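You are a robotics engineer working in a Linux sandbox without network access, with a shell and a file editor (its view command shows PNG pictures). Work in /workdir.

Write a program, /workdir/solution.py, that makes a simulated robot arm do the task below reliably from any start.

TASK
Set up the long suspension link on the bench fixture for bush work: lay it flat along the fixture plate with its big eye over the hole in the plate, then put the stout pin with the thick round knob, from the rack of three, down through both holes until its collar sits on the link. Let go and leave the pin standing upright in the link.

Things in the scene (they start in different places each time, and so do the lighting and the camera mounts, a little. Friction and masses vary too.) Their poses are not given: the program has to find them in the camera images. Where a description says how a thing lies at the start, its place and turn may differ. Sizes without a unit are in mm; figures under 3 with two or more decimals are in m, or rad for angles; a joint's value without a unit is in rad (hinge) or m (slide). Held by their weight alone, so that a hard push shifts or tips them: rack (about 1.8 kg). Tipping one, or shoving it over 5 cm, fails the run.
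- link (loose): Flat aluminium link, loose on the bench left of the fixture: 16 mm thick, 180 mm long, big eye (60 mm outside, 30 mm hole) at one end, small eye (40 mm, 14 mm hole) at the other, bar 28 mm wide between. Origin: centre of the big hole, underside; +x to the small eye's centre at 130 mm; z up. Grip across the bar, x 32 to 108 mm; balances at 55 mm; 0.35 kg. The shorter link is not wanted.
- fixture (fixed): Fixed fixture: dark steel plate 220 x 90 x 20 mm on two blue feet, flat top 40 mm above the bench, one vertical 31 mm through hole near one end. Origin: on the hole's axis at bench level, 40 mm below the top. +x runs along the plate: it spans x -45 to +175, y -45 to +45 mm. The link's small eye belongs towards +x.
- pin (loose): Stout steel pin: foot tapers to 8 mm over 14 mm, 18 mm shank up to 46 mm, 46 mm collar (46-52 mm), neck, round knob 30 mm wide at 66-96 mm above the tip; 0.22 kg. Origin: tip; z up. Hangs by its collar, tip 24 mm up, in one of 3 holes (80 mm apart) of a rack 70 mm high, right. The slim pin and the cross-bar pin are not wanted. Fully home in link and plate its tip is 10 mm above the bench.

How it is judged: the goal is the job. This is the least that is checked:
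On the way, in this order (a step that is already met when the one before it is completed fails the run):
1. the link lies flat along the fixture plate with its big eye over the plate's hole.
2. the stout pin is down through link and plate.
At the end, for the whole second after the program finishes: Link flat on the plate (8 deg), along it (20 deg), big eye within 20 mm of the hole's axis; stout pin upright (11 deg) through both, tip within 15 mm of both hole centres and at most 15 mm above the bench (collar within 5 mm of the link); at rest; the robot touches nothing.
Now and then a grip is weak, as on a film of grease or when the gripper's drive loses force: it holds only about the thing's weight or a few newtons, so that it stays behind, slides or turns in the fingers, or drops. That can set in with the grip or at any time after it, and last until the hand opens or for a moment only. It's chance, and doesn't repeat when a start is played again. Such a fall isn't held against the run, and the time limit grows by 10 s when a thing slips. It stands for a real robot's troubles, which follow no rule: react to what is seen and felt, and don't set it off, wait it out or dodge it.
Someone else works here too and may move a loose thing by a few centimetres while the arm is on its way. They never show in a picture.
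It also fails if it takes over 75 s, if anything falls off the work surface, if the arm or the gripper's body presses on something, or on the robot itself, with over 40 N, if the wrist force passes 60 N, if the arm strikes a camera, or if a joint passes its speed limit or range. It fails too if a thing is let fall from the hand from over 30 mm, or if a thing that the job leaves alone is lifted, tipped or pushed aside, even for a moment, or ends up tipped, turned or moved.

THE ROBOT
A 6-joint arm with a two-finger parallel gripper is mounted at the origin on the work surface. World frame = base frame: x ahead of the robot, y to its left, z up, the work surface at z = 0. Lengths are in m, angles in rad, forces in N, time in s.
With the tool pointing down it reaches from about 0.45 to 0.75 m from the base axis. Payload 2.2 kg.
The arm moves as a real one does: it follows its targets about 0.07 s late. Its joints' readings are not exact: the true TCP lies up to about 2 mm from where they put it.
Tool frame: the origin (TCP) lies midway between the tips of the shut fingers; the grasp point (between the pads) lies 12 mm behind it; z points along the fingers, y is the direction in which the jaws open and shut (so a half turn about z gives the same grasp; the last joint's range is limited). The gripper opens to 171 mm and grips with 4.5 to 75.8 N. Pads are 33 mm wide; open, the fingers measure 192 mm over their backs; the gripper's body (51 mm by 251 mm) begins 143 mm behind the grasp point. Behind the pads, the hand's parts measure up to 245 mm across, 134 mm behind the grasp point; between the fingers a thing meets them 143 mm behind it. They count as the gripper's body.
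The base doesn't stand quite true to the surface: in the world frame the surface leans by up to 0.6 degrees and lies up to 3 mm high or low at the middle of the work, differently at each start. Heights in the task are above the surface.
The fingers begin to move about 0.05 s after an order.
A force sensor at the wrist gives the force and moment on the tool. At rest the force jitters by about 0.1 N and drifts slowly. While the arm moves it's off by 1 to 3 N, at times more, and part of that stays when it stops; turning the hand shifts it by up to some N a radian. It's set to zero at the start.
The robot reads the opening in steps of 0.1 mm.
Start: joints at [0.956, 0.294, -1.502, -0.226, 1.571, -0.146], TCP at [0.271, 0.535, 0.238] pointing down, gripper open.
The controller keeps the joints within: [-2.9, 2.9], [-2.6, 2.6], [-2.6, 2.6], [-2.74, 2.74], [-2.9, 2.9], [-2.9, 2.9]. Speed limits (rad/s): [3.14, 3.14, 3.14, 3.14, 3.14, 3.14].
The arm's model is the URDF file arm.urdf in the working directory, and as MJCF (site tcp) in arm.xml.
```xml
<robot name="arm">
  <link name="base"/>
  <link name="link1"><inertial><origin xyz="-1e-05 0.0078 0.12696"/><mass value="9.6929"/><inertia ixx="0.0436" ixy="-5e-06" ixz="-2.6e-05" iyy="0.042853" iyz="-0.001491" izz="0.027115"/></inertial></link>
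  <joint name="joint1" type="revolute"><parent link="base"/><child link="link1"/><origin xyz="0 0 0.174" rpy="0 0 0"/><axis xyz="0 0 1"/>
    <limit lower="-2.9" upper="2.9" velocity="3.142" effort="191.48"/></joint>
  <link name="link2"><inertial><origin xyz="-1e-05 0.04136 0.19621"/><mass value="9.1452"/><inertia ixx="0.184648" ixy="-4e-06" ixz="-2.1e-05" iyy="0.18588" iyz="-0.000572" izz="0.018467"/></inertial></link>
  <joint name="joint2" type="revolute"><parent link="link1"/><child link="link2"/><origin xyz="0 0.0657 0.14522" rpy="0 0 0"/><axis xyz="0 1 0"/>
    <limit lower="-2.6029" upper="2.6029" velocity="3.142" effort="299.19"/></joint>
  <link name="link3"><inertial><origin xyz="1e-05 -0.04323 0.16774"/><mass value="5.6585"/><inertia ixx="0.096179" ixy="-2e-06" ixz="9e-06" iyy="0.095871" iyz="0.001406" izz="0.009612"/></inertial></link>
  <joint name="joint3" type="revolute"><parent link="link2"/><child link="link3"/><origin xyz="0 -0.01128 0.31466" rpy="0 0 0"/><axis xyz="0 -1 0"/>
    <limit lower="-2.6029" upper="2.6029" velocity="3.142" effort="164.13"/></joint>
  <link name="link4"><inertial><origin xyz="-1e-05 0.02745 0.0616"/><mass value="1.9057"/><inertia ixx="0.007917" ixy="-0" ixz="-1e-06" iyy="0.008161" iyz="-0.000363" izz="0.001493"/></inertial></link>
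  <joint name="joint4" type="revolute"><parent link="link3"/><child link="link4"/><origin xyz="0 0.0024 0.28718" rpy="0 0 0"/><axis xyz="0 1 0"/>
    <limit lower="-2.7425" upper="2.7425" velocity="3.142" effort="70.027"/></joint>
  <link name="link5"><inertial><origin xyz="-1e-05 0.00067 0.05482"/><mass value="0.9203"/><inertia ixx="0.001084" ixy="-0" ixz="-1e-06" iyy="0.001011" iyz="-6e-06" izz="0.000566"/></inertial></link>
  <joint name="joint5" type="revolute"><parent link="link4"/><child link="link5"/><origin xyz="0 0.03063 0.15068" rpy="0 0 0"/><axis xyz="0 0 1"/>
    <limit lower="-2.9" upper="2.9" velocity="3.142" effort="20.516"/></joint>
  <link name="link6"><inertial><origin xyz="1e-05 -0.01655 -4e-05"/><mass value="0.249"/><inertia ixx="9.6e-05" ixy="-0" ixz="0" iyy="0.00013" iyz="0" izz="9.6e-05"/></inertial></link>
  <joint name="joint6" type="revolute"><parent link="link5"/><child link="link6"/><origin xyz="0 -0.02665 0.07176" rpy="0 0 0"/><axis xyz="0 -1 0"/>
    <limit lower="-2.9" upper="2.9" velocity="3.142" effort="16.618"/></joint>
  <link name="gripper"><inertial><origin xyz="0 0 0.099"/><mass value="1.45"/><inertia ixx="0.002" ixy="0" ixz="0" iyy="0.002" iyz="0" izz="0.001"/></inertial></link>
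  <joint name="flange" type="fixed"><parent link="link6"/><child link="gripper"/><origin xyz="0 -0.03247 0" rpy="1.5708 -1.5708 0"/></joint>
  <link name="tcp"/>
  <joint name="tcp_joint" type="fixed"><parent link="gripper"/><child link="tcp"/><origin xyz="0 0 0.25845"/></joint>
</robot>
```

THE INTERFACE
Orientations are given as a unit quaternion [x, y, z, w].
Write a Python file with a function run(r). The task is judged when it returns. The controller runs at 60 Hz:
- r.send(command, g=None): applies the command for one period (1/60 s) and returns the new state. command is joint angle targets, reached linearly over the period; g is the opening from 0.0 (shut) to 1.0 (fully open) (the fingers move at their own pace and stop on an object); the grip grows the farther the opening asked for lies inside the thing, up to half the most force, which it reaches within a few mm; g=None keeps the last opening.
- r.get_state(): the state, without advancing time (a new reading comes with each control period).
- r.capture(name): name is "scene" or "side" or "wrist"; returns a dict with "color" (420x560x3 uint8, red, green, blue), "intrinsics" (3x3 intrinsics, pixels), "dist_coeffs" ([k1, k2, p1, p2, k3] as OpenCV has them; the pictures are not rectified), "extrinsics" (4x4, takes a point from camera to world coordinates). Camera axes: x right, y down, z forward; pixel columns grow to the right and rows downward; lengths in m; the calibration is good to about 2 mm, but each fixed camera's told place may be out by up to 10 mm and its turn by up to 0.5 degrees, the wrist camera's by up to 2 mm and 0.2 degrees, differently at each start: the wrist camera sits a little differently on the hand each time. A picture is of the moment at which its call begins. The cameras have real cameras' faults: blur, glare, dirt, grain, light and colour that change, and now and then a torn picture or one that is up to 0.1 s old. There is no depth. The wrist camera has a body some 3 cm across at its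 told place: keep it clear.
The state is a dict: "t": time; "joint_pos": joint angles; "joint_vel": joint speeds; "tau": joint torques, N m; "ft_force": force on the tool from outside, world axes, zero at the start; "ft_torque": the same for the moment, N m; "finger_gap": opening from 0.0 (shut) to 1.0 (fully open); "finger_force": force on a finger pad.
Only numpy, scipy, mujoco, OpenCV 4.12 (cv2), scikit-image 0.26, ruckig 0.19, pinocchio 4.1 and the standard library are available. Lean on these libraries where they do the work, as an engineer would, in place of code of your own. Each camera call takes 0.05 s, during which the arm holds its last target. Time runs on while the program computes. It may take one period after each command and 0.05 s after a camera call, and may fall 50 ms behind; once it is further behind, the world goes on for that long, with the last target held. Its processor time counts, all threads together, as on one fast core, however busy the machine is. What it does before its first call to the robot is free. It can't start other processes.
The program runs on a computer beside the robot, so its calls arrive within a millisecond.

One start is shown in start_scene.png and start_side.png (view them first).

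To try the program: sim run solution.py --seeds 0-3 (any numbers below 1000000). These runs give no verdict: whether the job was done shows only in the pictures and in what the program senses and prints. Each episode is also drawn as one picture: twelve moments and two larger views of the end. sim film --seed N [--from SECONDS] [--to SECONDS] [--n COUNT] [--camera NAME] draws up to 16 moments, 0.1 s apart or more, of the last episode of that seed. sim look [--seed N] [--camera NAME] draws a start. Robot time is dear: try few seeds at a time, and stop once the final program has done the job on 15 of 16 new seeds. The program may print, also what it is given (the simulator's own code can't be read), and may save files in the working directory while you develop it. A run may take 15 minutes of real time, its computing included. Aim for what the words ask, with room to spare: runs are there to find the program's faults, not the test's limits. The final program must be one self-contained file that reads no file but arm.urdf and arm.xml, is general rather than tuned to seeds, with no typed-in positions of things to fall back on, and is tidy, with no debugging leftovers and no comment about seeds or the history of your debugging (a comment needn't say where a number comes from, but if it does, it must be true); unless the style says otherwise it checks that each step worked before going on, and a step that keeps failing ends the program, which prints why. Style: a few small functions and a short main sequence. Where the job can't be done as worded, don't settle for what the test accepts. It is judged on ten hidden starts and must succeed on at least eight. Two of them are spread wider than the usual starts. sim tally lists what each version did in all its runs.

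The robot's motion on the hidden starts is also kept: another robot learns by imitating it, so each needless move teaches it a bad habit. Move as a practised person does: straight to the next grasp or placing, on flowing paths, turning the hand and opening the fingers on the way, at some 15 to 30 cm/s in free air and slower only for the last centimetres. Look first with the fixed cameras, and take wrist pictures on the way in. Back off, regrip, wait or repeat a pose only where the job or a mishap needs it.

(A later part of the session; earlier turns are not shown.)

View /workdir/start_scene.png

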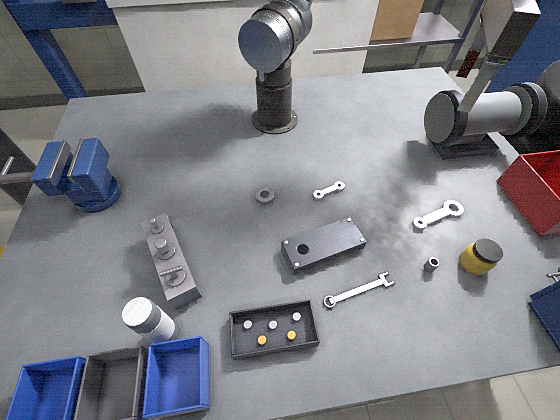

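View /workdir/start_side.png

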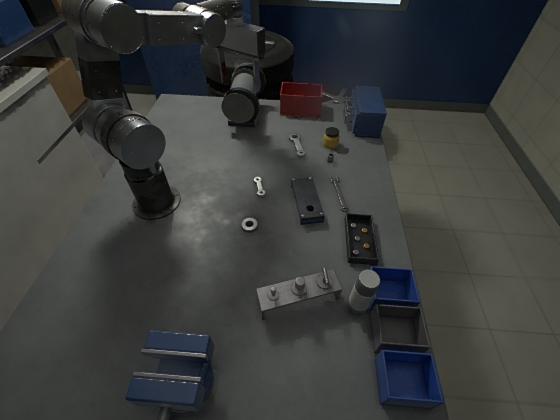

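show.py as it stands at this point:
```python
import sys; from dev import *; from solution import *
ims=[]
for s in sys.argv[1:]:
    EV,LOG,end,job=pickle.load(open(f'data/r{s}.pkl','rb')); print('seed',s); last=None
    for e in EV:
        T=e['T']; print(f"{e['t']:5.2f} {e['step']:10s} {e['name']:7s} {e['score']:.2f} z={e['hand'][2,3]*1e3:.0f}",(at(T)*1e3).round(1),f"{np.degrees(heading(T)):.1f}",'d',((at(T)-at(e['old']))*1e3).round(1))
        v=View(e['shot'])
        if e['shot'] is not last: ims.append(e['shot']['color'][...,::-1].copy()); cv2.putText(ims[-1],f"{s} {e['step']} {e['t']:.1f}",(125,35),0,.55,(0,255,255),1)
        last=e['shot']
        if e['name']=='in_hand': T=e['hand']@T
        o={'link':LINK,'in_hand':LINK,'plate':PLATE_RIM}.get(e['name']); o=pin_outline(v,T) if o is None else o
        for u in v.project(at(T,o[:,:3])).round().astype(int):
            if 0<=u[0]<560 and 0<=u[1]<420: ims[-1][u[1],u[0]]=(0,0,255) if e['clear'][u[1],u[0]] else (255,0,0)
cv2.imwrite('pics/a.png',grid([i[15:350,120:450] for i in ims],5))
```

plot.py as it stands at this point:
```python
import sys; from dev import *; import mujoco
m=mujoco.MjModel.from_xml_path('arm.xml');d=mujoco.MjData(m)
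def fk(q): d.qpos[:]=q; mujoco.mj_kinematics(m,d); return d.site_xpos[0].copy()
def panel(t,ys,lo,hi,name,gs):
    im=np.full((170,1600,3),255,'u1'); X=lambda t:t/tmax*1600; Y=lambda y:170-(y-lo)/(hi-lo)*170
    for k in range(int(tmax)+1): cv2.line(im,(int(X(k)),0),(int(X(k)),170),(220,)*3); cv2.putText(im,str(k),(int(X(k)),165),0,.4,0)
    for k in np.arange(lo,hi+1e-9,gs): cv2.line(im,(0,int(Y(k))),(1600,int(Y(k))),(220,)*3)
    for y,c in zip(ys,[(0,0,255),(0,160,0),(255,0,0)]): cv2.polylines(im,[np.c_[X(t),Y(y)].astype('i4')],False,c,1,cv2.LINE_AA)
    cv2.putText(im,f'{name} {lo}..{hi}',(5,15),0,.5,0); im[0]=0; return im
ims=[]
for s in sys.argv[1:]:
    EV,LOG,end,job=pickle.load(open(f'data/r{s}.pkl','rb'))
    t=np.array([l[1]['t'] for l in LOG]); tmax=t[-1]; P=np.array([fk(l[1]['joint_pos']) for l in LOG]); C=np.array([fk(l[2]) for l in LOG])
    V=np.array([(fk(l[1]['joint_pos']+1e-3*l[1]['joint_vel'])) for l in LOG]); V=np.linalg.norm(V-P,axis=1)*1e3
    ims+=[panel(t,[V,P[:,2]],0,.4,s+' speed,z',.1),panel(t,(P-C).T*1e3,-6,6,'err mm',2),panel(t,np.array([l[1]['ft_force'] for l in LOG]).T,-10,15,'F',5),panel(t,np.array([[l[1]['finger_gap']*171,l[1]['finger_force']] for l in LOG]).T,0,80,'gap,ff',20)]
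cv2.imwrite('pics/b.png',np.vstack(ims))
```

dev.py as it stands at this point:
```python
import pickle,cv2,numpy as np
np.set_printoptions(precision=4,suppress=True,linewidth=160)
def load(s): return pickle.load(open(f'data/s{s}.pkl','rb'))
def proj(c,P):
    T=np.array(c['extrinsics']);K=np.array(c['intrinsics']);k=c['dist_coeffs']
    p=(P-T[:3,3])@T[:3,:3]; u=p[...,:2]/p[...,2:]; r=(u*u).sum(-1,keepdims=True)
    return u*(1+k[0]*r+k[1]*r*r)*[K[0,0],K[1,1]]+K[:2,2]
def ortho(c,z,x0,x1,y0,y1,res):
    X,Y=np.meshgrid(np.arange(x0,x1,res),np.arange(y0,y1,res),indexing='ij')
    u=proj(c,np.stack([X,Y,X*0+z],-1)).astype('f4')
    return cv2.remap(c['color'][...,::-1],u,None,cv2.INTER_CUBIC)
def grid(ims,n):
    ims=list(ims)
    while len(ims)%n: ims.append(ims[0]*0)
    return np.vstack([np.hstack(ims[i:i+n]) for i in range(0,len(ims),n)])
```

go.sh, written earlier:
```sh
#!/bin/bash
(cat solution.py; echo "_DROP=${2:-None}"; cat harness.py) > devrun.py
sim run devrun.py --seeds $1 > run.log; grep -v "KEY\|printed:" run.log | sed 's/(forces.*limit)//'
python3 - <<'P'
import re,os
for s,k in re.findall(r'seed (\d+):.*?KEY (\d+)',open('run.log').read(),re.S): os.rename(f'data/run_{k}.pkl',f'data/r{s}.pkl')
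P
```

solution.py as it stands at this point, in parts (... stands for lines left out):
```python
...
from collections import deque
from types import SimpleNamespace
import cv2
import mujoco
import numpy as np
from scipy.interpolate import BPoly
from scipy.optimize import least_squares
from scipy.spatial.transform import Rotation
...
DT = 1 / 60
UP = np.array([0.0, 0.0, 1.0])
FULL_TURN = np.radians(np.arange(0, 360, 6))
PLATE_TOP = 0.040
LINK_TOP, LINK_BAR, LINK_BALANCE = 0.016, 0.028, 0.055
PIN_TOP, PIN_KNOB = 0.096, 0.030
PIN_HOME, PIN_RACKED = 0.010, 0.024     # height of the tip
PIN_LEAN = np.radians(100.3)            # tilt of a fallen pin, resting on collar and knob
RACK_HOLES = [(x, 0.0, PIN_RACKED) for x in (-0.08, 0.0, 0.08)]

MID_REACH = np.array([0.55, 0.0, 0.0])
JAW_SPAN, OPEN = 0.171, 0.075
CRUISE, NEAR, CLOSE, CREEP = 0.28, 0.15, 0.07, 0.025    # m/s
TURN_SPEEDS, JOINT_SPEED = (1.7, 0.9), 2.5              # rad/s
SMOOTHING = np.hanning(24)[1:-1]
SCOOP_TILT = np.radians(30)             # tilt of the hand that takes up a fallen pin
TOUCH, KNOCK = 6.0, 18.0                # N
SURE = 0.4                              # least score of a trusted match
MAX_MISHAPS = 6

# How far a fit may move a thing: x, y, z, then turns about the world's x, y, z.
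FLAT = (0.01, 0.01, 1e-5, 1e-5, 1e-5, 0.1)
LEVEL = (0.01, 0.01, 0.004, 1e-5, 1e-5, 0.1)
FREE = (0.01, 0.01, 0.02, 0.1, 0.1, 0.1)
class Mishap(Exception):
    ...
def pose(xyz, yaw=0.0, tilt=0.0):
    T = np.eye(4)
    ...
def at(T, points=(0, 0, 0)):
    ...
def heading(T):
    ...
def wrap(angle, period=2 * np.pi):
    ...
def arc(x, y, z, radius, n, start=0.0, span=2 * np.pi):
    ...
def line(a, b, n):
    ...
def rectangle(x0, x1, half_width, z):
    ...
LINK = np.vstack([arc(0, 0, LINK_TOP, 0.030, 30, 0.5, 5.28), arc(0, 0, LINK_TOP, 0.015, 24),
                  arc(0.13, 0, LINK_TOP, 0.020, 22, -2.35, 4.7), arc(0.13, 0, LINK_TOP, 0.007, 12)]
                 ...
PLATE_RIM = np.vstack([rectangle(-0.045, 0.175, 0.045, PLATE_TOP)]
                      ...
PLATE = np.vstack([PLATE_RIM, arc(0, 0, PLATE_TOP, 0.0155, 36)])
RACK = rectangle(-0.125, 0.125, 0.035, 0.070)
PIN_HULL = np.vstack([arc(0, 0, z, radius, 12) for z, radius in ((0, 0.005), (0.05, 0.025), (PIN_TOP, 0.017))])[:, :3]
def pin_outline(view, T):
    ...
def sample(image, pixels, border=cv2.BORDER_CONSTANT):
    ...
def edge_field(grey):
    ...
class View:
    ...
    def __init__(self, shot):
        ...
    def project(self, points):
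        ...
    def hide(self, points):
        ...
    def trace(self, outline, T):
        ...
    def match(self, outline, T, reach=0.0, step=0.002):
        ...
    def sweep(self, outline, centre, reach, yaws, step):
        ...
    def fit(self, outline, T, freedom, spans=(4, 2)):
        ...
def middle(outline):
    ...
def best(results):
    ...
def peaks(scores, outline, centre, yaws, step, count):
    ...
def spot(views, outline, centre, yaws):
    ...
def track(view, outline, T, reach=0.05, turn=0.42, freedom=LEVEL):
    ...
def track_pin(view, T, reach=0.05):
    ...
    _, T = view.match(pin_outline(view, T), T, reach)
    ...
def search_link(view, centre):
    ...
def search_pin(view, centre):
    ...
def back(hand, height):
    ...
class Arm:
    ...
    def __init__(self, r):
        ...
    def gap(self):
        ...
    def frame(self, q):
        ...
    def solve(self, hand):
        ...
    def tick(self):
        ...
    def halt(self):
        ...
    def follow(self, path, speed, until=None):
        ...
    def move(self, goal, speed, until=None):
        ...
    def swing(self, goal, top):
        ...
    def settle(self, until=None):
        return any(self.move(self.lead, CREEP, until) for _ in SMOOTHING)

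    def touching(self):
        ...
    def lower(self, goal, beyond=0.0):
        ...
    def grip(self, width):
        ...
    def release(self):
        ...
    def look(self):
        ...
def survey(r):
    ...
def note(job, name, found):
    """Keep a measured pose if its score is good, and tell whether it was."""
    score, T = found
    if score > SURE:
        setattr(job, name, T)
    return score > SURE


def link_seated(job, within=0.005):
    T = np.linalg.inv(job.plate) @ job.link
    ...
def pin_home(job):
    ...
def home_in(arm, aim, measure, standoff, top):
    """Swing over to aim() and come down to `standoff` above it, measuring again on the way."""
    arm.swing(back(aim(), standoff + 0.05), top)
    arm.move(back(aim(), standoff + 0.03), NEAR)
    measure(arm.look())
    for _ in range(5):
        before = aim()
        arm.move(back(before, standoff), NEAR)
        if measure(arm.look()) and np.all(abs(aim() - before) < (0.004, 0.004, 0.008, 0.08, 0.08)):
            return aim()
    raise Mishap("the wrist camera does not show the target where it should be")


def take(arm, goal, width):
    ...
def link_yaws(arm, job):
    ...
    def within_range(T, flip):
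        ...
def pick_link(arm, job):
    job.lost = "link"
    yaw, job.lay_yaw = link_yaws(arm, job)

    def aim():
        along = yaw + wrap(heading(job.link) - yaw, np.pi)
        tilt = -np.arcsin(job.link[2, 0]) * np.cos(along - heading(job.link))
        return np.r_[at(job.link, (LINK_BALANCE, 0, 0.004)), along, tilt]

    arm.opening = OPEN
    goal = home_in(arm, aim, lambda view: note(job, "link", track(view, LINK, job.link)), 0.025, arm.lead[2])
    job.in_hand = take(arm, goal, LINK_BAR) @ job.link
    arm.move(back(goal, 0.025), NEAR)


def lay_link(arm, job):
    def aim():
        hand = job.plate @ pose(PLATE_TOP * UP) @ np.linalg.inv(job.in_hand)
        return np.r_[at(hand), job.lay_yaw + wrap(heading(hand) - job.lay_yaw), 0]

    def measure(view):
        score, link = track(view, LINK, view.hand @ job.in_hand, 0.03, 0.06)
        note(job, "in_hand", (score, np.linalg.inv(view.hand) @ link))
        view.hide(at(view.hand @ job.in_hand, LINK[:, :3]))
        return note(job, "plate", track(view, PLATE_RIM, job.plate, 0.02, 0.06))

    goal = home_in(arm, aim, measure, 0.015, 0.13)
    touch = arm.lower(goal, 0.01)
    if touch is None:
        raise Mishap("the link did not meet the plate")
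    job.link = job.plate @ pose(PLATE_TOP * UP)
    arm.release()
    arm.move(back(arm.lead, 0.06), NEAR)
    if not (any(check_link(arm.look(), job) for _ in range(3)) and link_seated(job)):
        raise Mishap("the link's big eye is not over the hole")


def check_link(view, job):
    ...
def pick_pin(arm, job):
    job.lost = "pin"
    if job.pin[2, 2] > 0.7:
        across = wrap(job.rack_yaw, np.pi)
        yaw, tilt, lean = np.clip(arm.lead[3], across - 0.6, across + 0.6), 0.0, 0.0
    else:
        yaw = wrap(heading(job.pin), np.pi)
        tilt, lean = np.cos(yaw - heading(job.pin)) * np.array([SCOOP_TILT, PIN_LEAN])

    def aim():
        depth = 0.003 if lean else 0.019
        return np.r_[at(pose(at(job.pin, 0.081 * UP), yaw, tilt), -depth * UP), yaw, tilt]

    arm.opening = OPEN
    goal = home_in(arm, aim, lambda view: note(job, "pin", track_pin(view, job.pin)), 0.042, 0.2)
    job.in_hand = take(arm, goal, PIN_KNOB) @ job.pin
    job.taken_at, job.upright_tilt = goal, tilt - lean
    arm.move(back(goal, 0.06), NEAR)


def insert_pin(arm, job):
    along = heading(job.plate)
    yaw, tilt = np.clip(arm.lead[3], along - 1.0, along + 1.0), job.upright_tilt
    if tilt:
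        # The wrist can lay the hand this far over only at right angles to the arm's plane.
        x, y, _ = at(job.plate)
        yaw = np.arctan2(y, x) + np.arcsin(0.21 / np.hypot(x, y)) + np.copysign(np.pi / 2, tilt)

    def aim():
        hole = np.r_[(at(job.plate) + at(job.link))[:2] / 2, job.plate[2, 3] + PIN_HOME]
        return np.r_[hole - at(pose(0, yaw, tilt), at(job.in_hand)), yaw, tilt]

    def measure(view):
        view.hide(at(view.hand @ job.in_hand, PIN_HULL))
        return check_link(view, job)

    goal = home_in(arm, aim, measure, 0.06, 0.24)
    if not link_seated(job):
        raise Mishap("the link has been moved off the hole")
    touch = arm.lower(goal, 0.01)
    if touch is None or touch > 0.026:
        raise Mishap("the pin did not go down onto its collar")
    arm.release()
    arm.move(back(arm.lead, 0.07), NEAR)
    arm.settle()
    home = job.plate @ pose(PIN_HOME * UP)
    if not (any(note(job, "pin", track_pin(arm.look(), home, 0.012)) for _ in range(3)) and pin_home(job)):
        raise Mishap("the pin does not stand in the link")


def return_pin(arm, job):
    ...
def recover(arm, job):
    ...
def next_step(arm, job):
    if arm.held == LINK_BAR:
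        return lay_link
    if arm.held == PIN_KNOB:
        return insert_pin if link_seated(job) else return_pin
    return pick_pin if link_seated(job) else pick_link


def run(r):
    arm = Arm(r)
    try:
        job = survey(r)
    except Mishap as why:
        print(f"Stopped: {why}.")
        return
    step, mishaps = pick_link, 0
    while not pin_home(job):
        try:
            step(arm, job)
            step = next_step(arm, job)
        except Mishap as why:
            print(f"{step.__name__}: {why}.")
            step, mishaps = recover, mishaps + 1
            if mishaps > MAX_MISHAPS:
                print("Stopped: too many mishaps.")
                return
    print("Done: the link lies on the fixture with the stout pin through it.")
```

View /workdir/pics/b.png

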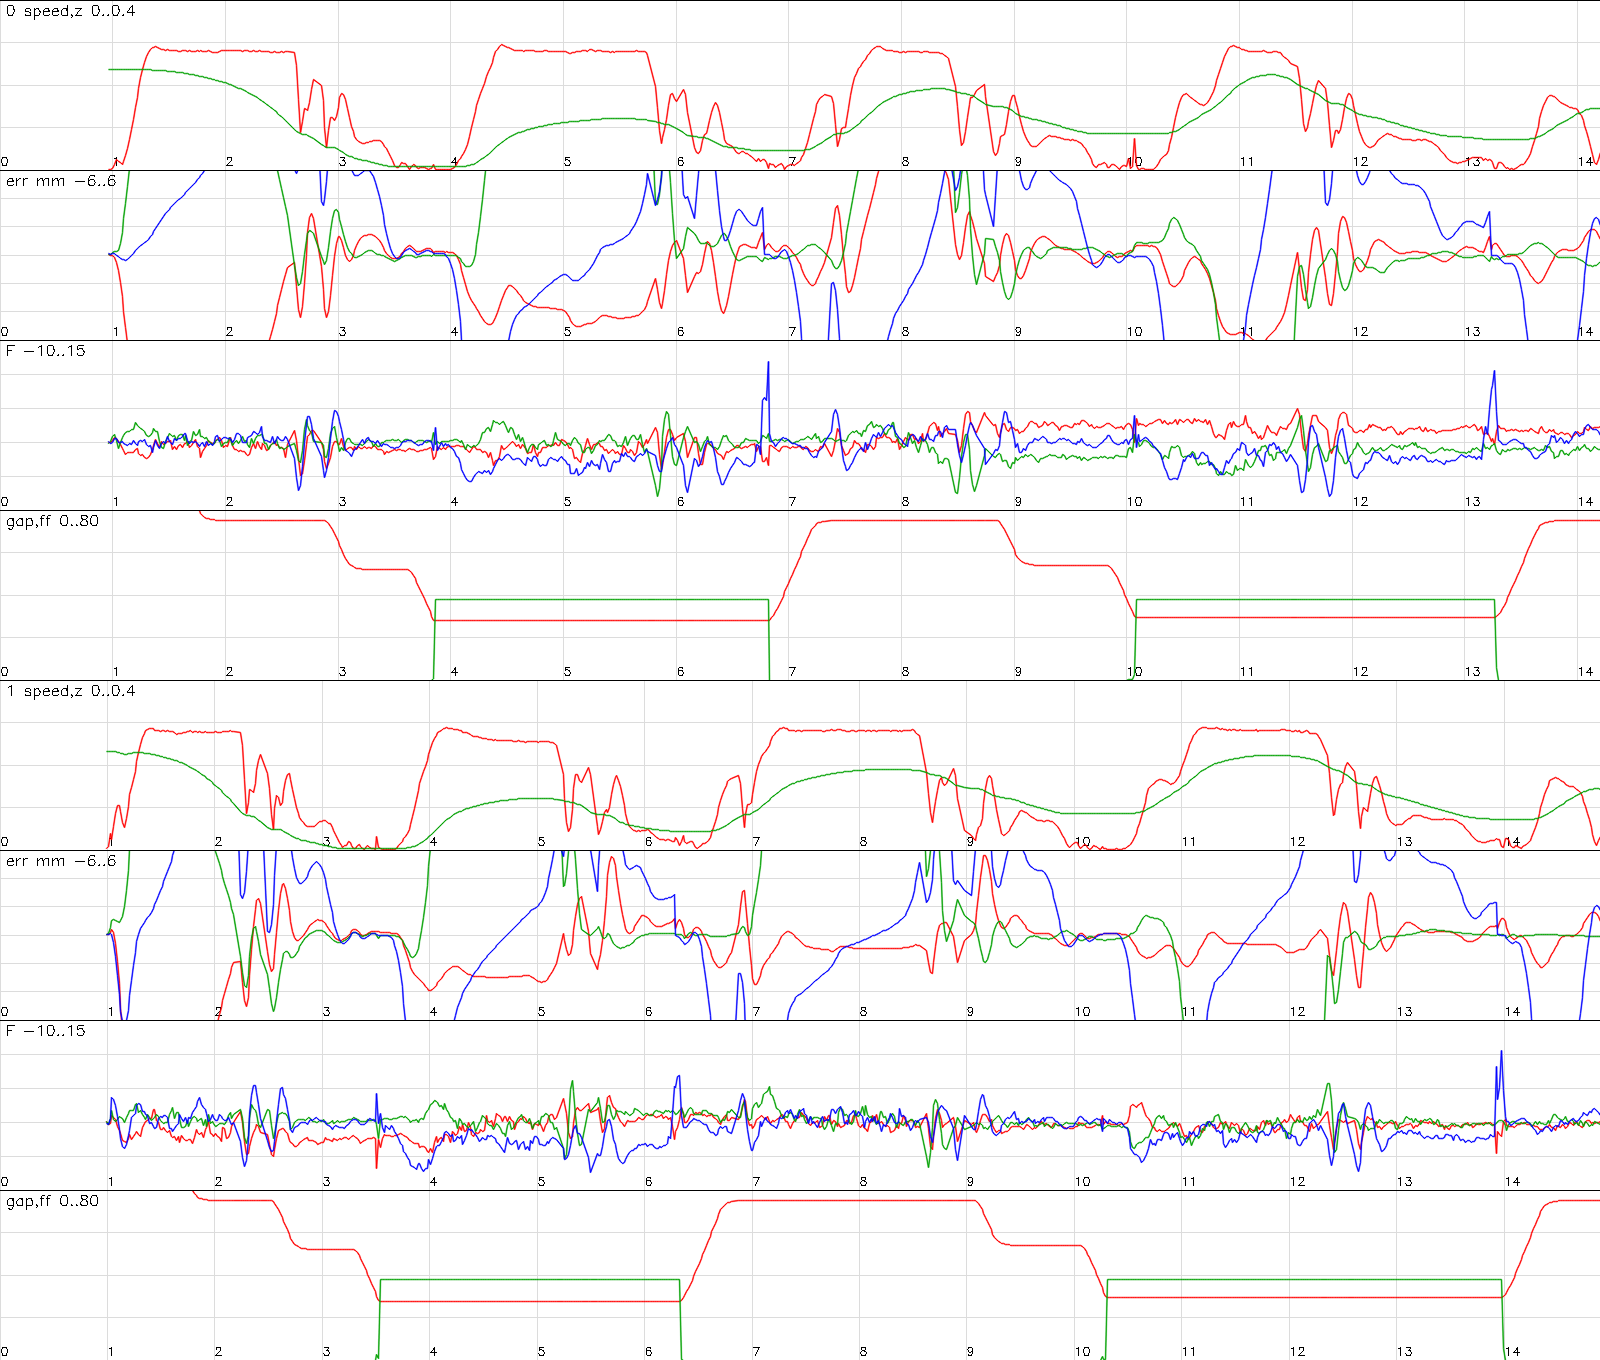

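```bash
cd /workdir; cat > ed.py <<'E'
def edit(*pairs):
    s=open('solution.py').read()
    for a,b in pairs:
        assert s.count(a)==1,(s.count(a),a)
        s=s.replace(a,b)
    open('solution.py','w').write(s)
E
python3 - <<'E'
from ed import edit
edit(('CRUISE, NEAR, CLOSE, CREEP = 0.28, 0.15, 0.07, 0.025    # m/s\nTURN_SPEEDS, JOINT_SPEED = (1.7, 0.9), 2.5              # rad/s',
'CRUISE, NEAR, CLOSE, LOOKING, CREEP = 0.28, 0.16, 0.08, 0.05, 0.025     # m/s\nTURN_SPEEDS, JOINT_SPEED = (1.7, 0.9), 2.5                              # rad/s'),
('SURE = 0.4                              # least score of a trusted match','SURE, FAINT = 0.45, 0.28                # least score of a match: anywhere, and where expected'),
('''    arm.swing(back(aim(), standoff + 0.05), top)
    arm.move(back(aim(), standoff + 0.03), NEAR)
    measure(arm.look())
    for _ in range(5):
        before = aim()
        arm.move(back(before, standoff), NEAR)
        if measure(arm.look()) and np.all(abs(aim() - before) < (0.004, 0.004, 0.008, 0.08, 0.08)):
            return aim()
''','''    arm.swing(back(aim(), standoff + 0.04), top)
    arm.move(back(aim(), standoff + 0.015), NEAR)
    arm.move(back(aim(), standoff), LOOKING)
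    for _ in range(4):
        before = aim()
        if measure(arm.look()) and np.linalg.norm((aim() - before) * (1, 1, 0.5, 0.08, 0.08)) < 0.016:
            arm.move(back(aim(), standoff - 0.01), CLOSE)
            return aim()
        arm.move(back(aim(), standoff), NEAR)
        arm.settle()
'''),
('''    score, T = found
    if score > SURE:
        setattr(job, name, T)
    return score > SURE
''','''    score, T = found
    expected = np.linalg.norm(at(T) - at(getattr(job, name))) < 0.008
    good = score > (FAINT if expected else SURE)
    if good:
        setattr(job, name, T)
    return good
'''),
('''        return any(self.move(self.lead, CREEP, until) for _ in SMOOTHING)
''','''        """Let the hand catch up with the lead."""
        while np.ptp(self.trail[4:], axis=0).max() > 1e-6:
            if self.move(self.lead, CREEP, until):
                return True
        return False
'''),
('''    goal = home_in(arm, aim, measure, 0.015, 0.13)
''','''    surveyed = at(job.plate)
    goal = home_in(arm, aim, measure, 0.025, 0.13)
    job.pin = pose(at(job.plate) - surveyed) @ job.pin      # the fixed cameras err alike for both
'''),
('''    arm.move(back(arm.lead, 0.06), NEAR)
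    if not (any(check_link(arm.look(), job) for _ in range(3)) and link_seated(job)):
        raise Mishap("the link's big eye is not over the hole")
''','''    arm.move(back(arm.lead, 0.02), NEAR)
    if not (any(check_link(arm.look(), job) for _ in range(3)) and link_seated(job)):
        raise Mishap("the link's big eye is not over the hole")
    arm.move(back(arm.lead, 0.02), CRUISE)
'''),
("measure, 0.06, 0.24)","measure, 0.065, 0.24)"),
("0.042, 0.2)","0.046, 0.22)"),("LINK, job.link)), 0.025,","LINK, job.link)), 0.028,"),
('''    home = job.plate @ pose(PIN_HOME * UP)
    if not (any(note(job, "pin", track_pin(arm.look(), home, 0.012))''','''    if not (any(note(job, "pin", track_pin(arm.look(), job.pin, 0.01))'''),
('''collar")
    arm.release()''','''collar")
    job.pin = pose(at(pose(goal[:3], yaw, tilt) @ job.in_hand))
    arm.release()'''),
("    return pick_pin if link_seated(job) else pick_link","    if pin_home(job):\n        return None\n    return pick_pin if link_seated(job) else pick_link"),
("while not pin_home(job):","while step:"),
)
E
./go.sh 2-7; python3 show.py 2 3 4 5 6 7; python3 plot.py 3 6
```

View /workdir/pics/a.png

View /workdir/pics/b.png

```text
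seed 2: ran (16.17 s, 0.91 s of it while the program computed)
  peaks : {'wrist_N': 6.64, 'joint_speed': 0.34}; upsets: ['link was moved 19 mm at 2.2 s']
    Done: the link lies on the fixture with the stout pin through it.
seed 3: stopped at 4.43 s: the force at the wrist passed 60 N (4.43 s, 0.89 s of it while the program computed)
  peaks : {'wrist_N': 64.76, 'joint_speed': 0.29}; upsets: ['link was moved 25 mm at 1.7 s']
    pick_link: the hand ran into something.
seed 4: ran (15.72 s, 0.88 s of it while the program computed)
  peaks : {'wrist_N': 5.93, 'joint_speed': 0.42}
    Done: the link lies on the fixture with the stout pin through it.
seed 5: ran (22.3 s, 2.45 s of it while the program computed)
  peaks : {'wrist_N': 23.36, 'joint_speed': 0.24}
    pick_link: the hand ran into something.
    pick_link: the hand ran into something.
    pick_link: the hand ran into something.
    pick_link: the hand ran into something.
    pick_link: the hand ran into something.
    pick_link: the hand ran into something.
    pick_link: the hand ran into something.
    Stopped: too many mishaps.
seed 6: ran (16.37 s, 0.96 s of it while the program computed)
  peaks : {'wrist_N': 14.85, 'joint_speed': 0.69}
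    Done: the link lies on the fixture with the stout pin through it.
seed 7: ran (15.99 s, 0.82 s of it while the program computed)
  peaks : {'wrist_N': 8.11, 'joint_speed': 0.65}
    Done: the link lies on the fixture with the stout pin through it.
seed 2 drawn, picture: /workdir/pics/film_36_2.png
seed 3 drawn, picture: /workdir/pics/film_36_3.png
seed 4 drawn, picture: /workdir/pics/film_36_4.png
seed 5 drawn, picture: /workdir/pics/film_36_5.png
seed 6 drawn, picture: /workdir/pics/film_36_6.png
seed 7 drawn, picture: /workdir/pics/film_36_7.png
6 run
seed 2
 2.99 pick_link  link    0.91 z=38 [553.1 358.8  -0.3] 39.0 d [ 13.1 -21.7  -0.3]
 3.49 pick_link  link    0.84 z=31 [552.5 360.6   1.2] 38.4 d [-0.6  1.8  1.4]
 7.08 lay_link   in_hand 0.75 z=85 [-54.6  -0.6  -4. ] -0.1 d [ 0.  -0.5 -0.5]
 7.08 lay_link   plate   0.80 z=85 [ 495.4 -182.2   -0.7] 78.3 d [-3.8 -8.4 -0.7]
 8.29 lay_link   link    0.94 z=40 [ 496.9 -182.9   37.1] 78.3 d [ 1.5 -0.8 -2.2]
 8.29 lay_link   plate   0.76 z=40 [ 495.1 -182.2   -0.2] 78.1 d [-0.3 -0.   0.5]
 9.81 pick_pin   pin     0.74 z=141 [ 578.1 -298.2   23.3] 168.7 d [-2.3  1.3 -0. ]
12.64 insert_pin link    0.97 z=151 [ 494.9 -181.8   36.6] 78.1 d [-2.   1.1 -0.5]
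12.64 insert_pin plate   0.83 z=151 [ 493.8 -181.9   -2.2] 78.2 d [-1.3  0.3 -1.9]
14.72 insert_pin pin     0.70 z=142 [ 495.3 -182.9    7.8] -1.6 d [ 1.  -1.1 -0. ]
seed 3
 2.91 pick_link  link    0.96 z=41 [502.8 397.1   0.2] -0.6 d [7.8 2.  0.2]
 6.33 lay_link   in_hand 0.75 z=93 [-54.6  -0.2  -5.2] 0.1 d [ 0.5 -0.1 -1.4]
 6.33 lay_link   plate   0.85 z=93 [ 586.7 -115.9    0.3] 78.2 d [7.7 0.8 0.3]
 7.47 lay_link   link    0.96 z=44 [ 588.7 -116.4   40.4] 78.2 d [ 2.1 -0.4  0.1]
 7.47 lay_link   plate   0.79 z=44 [ 586.6 -115.9    1.9] 78.0 d [-0.1  0.   1.7]
 9.14 pick_pin   pin     0.70 z=144 [ 591.4 -296.4   24.3] 23.7 d [-0.4  1.  -0. ]
12.07 insert_pin link    0.97 z=152 [ 588.2 -116.2   39.7] 78.1 d [-0.5  0.1 -0.7]
12.07 insert_pin plate   0.87 z=152 [ 586.2 -116.2    1.3] 78.0 d [-0.3 -0.4 -0.7]
14.28 insert_pin pin     0.61 z=143 [ 588.5 -117.4   11.3] -4.3 d [ 1.3 -1.1  0. ]
Traceback (most recent call last):
  File "/workdir/show.py", line 4, in <module>
    EV,LOG,end,job=pickle.load(open(f'data/r{s}.pkl','rb')); print('seed',s); last=None
                               ~~~~^^^^^^^^^^^^^^^^^^^^^^^
FileNotFoundError: [Errno 2] No such file or directory: 'data/r4.pkl'
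```

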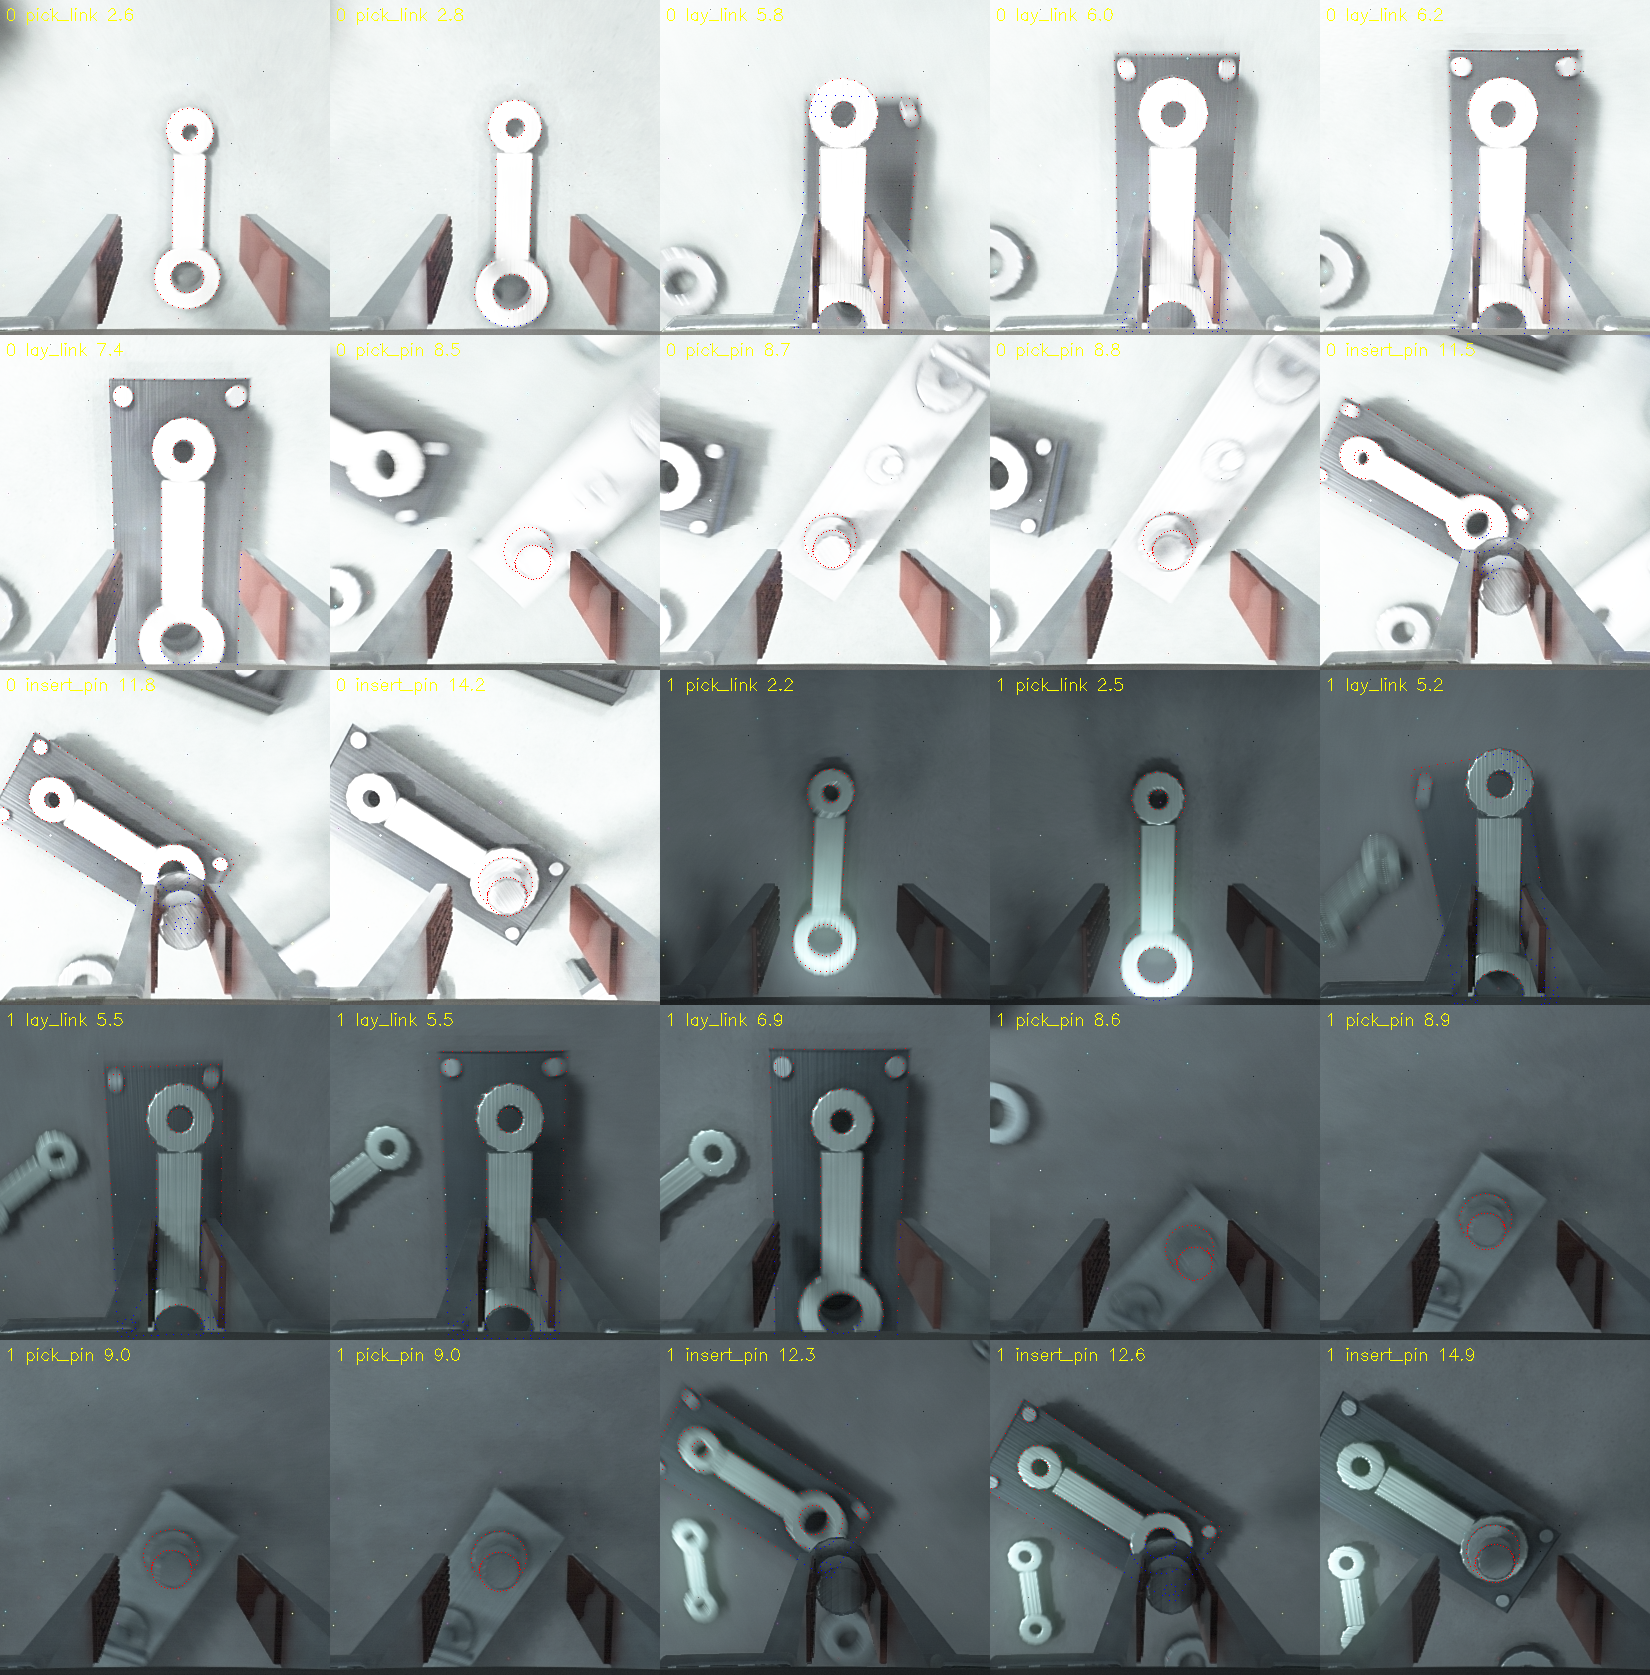

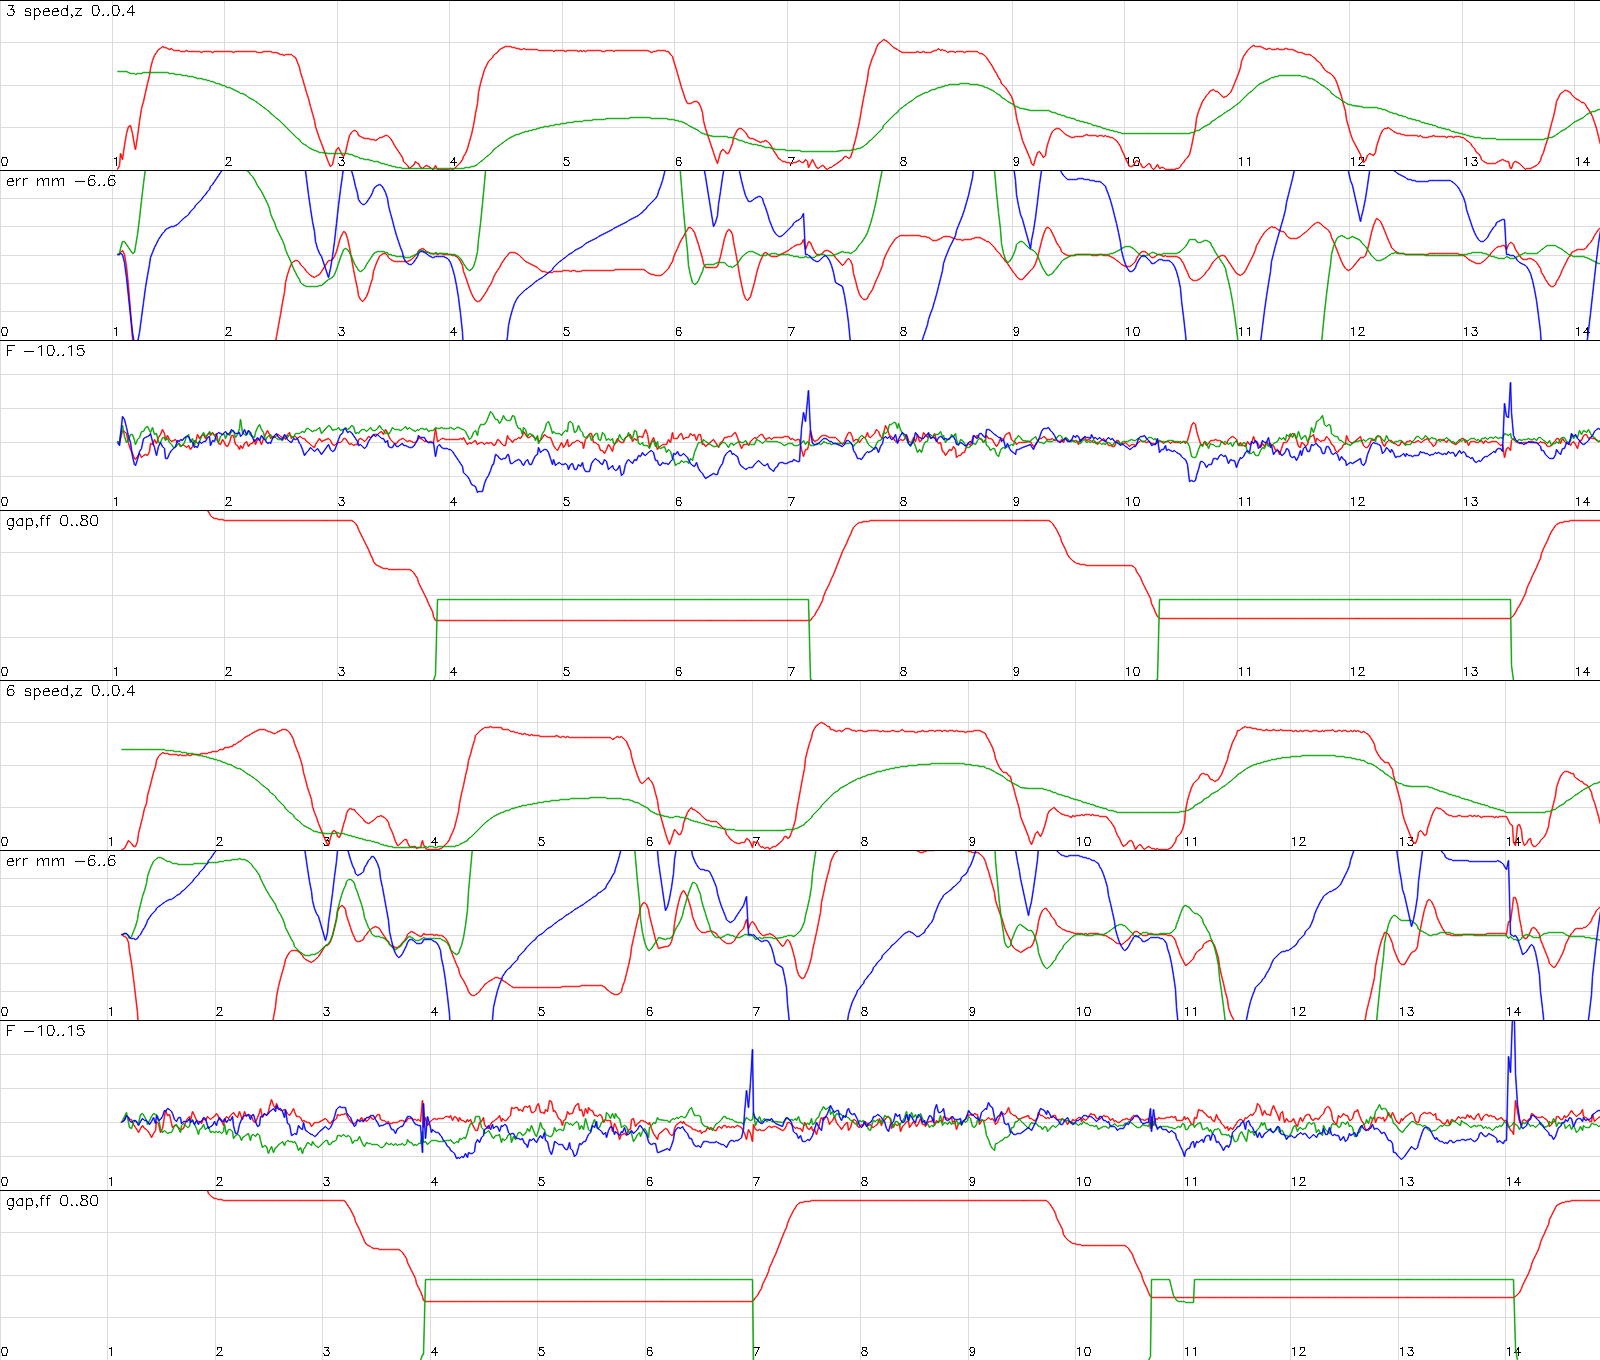

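View /workdir/pics/film_36_3.png

View /workdir/pics/film_36_5.png

```bash
cd /workdir; mv data/r3.pkl data/r4.pkl; python3 show.py 5 6 7; python3 - <<'E'
from dev import *; import mujoco
m=mujoco.MjModel.from_xml_path('arm.xml');d=mujoco.MjData(m)
def fk(q): d.qpos[:]=q; mujoco.mj_kinematics(m,d); return d.site_xpos[0].copy()
L=pickle.load(open('data/r5.pkl','rb'))[1]
for n,s,q in L[:200]:
    if np.linalg.norm(s['ft_force'])>7: print(round(s['t'],2),fk(s['joint_pos']),s['ft_force'],s['ft_torque'])
E
```

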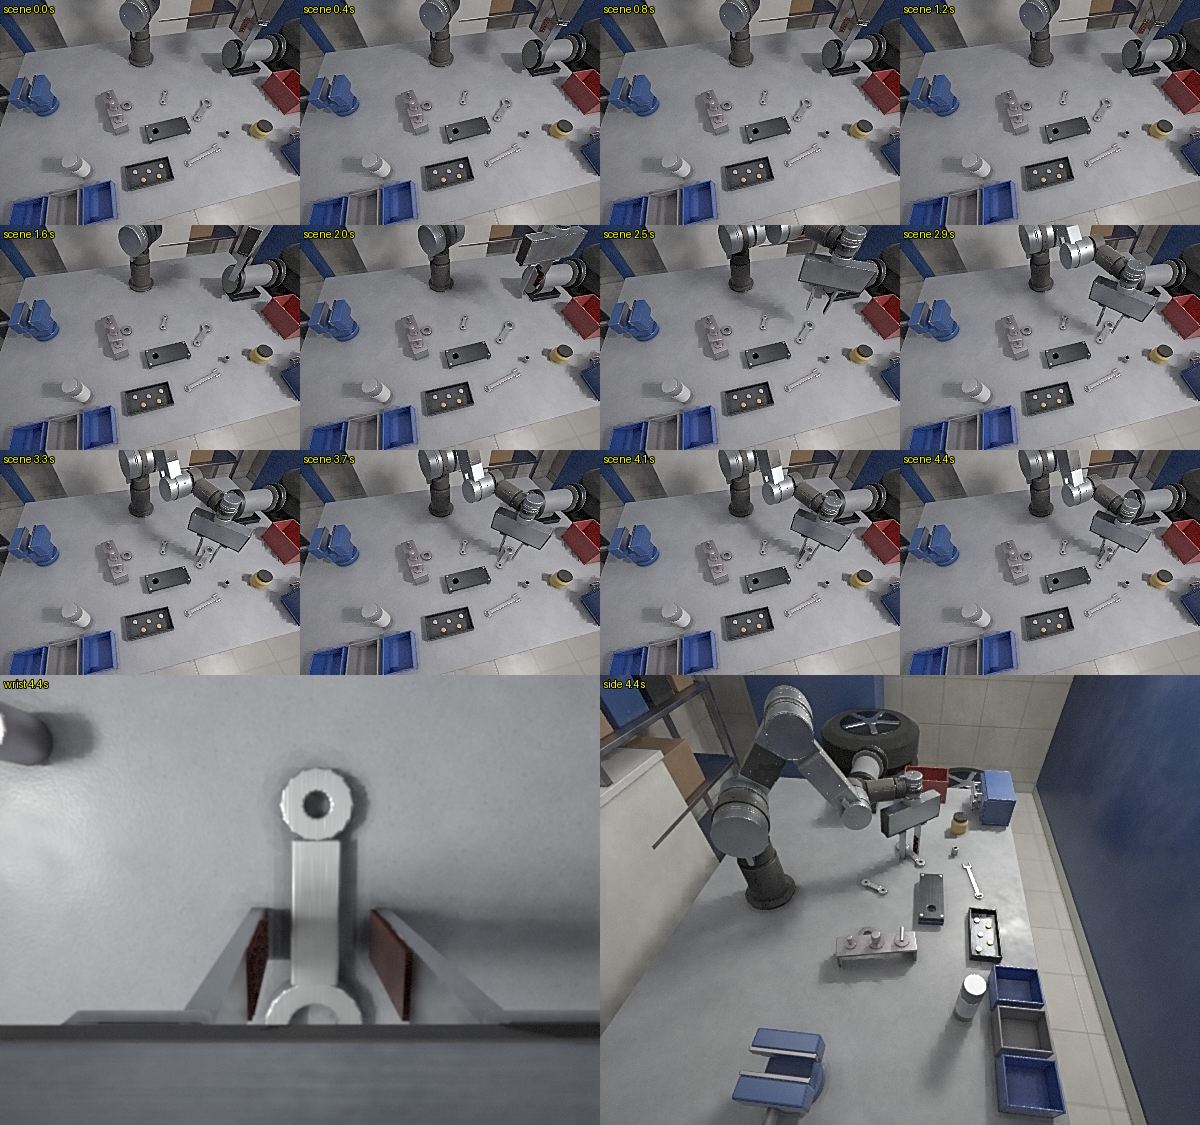

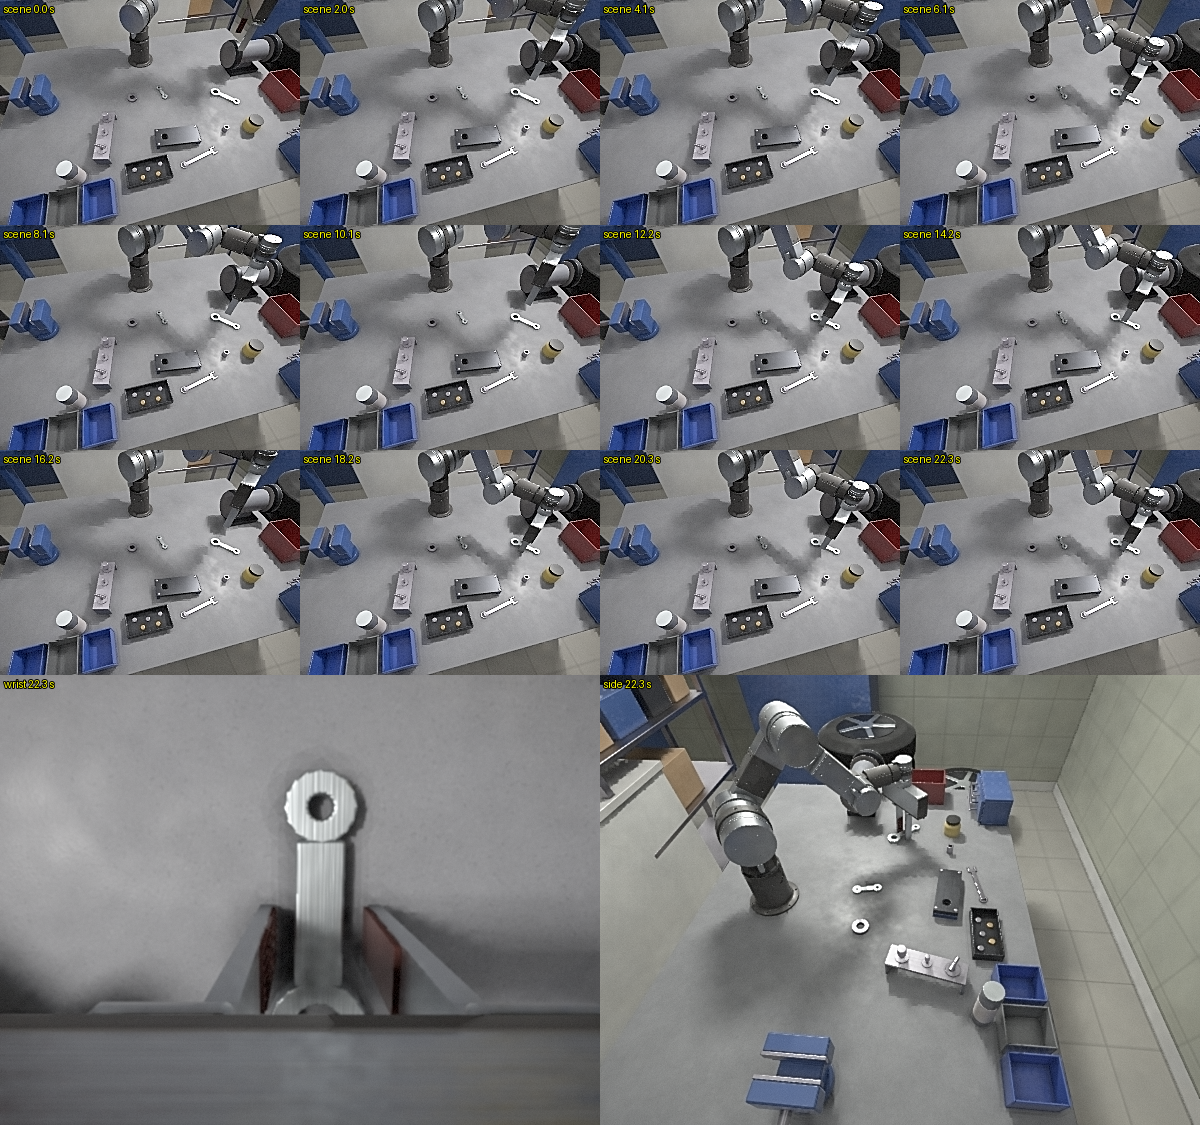

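```text
seed 5
 2.58 pick_link  link    0.88 z=43 [432.5 388.1  -1.4] 41.7 d [ 5.6 -5.3 -1.4]
 4.64 recover    link    0.94 z=180 [432.5 388.4  -4.2] 41.6 d [-0.   0.3 -2.8]
 5.59 pick_link  link    0.86 z=37 [432.7 388.1  -2.1] 41.8 d [ 0.2 -0.3  2.1]
 7.58 recover    link    0.94 z=183 [432.5 388.5  -4.2] 41.6 d [-0.2  0.4 -2.1]
 8.53 pick_link  link    0.86 z=37 [432.7 388.1  -2.3] 41.8 d [ 0.2 -0.4  1.9]
10.52 recover    link    0.94 z=183 [432.6 388.3  -3.8] 41.7 d [-0.1  0.3 -1.6]
11.47 pick_link  link    0.85 z=38 [432.7 388.   -2.2] 41.9 d [ 0.1 -0.3  1.6]
13.45 recover    link    0.94 z=183 [432.5 388.5  -3.7] 41.6 d [-0.2  0.5 -1.5]
14.40 pick_link  link    0.86 z=38 [432.7 388.   -2. ] 41.9 d [ 0.2 -0.4  1.7]
16.39 recover    link    0.94 z=183 [432.5 388.4  -3.8] 41.6 d [-0.1  0.4 -1.8]
17.34 pick_link  link    0.88 z=41 [432.7 388.1  -1.7] 41.8 d [ 0.1 -0.3  2.1]
19.33 recover    link    0.94 z=183 [432.5 388.5  -4.4] 41.6 d [-0.2  0.4 -2.7]
20.28 pick_link  link    0.85 z=37 [432.7 388.1  -2.3] 41.8 d [ 0.2 -0.4  2.1]
seed 6
 3.01 pick_link  link    0.89 z=42 [483.7 471.8   3.4] -55.3 d [ 0.4 -8.6  3.4]
 6.17 lay_link   in_hand 0.74 z=83 [-54.7  -0.9  -3.1] 0.1 d [ 0.5 -1.   0.6]
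 6.17 lay_link   plate   0.77 z=83 [598.7  -8.6   3.3] 86.4 d [-0.4 -7.8  3.3]
 7.26 lay_link   link    0.94 z=46 [600.6  -8.6  42.7] 86.3 d [ 1.9 -0.  -0.6]
 7.26 lay_link   plate   0.74 z=46 [598.7  -8.6   4.2] 86.3 d [ 0.  -0.   0.9]
 9.54 pick_pin   pin     0.67 z=148 [ 469.  -356.9   27.3] -3.8 d [-1.5  3.5 -0. ]
13.11 insert_pin link    0.94 z=153 [599.4  -8.5  41.7] 86.2 d [-1.2  0.1 -0.9]
13.11 insert_pin plate   0.85 z=153 [598.1  -9.1   3.8] 86.4 d [-0.6 -0.5 -0.4]
14.93 insert_pin pin     0.46 z=160 [601.  -11.1  13.8] -11.3 d [ 2.3 -2.3  0. ]
seed 7
 2.73 pick_link  link    0.93 z=46 [412.4 337.3   1.9] -19.4 d [ 5.  -7.7  1.9]
 5.62 lay_link   in_hand 0.74 z=80 [-54.7   0.3  -2.7] -0.1 d [ 0.4 -0.   1. ]
 5.62 lay_link   plate   0.81 z=80 [615.  -16.7   3.9] 82.2 d [ 4.5 -8.5  3.9]
 6.81 lay_link   link    0.95 z=44 [616.6 -16.7  42. ] 82.2 d [ 1.6 -0.  -1.8]
 6.81 lay_link   plate   0.72 z=44 [614.8 -16.9   5.4] 82.2 d [-0.2 -0.2  1.6]
 9.01 pick_pin   pin     0.60 z=147 [ 606.4 -354.    27.9] 36.1 d [-0.4  8.1 -0. ]
12.47 insert_pin link    0.97 z=156 [616.2 -16.4  40.8] 82.2 d [-0.3  0.3 -1.3]
12.47 insert_pin plate   0.80 z=156 [614.1 -16.9   4. ] 82.1 d [-0.6 -0.1 -1.4]
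14.54 insert_pin pin     0.62 z=149 [614.5 -19.5  14. ] 13.7 d [-0.7 -2.9 -0. ]
3.23 [0.4731 0.4243 0.0038] [-19.1444 -18.5434  42.1594] [-4.3329  6.8125  1.1259]
3.3 [0.4747 0.4253 0.004 ] [ 2.7375 -0.6092 10.3988] [ 0.155  -0.1936  0.2315]
3.37 [0.4748 0.4242 0.0041] [ 3.2377 -3.8672  8.5855] [-0.7682 -0.3535  0.1367]
3.42 [0.4743 0.4243 0.004 ] [-0.7672 -5.9488 10.9064] [-0.587   0.1671 -0.1054]
3.43 [0.475  0.4236 0.0042] [ 2.8485 -6.3275  6.0301] [-1.3139 -0.6859 -0.0356]
```

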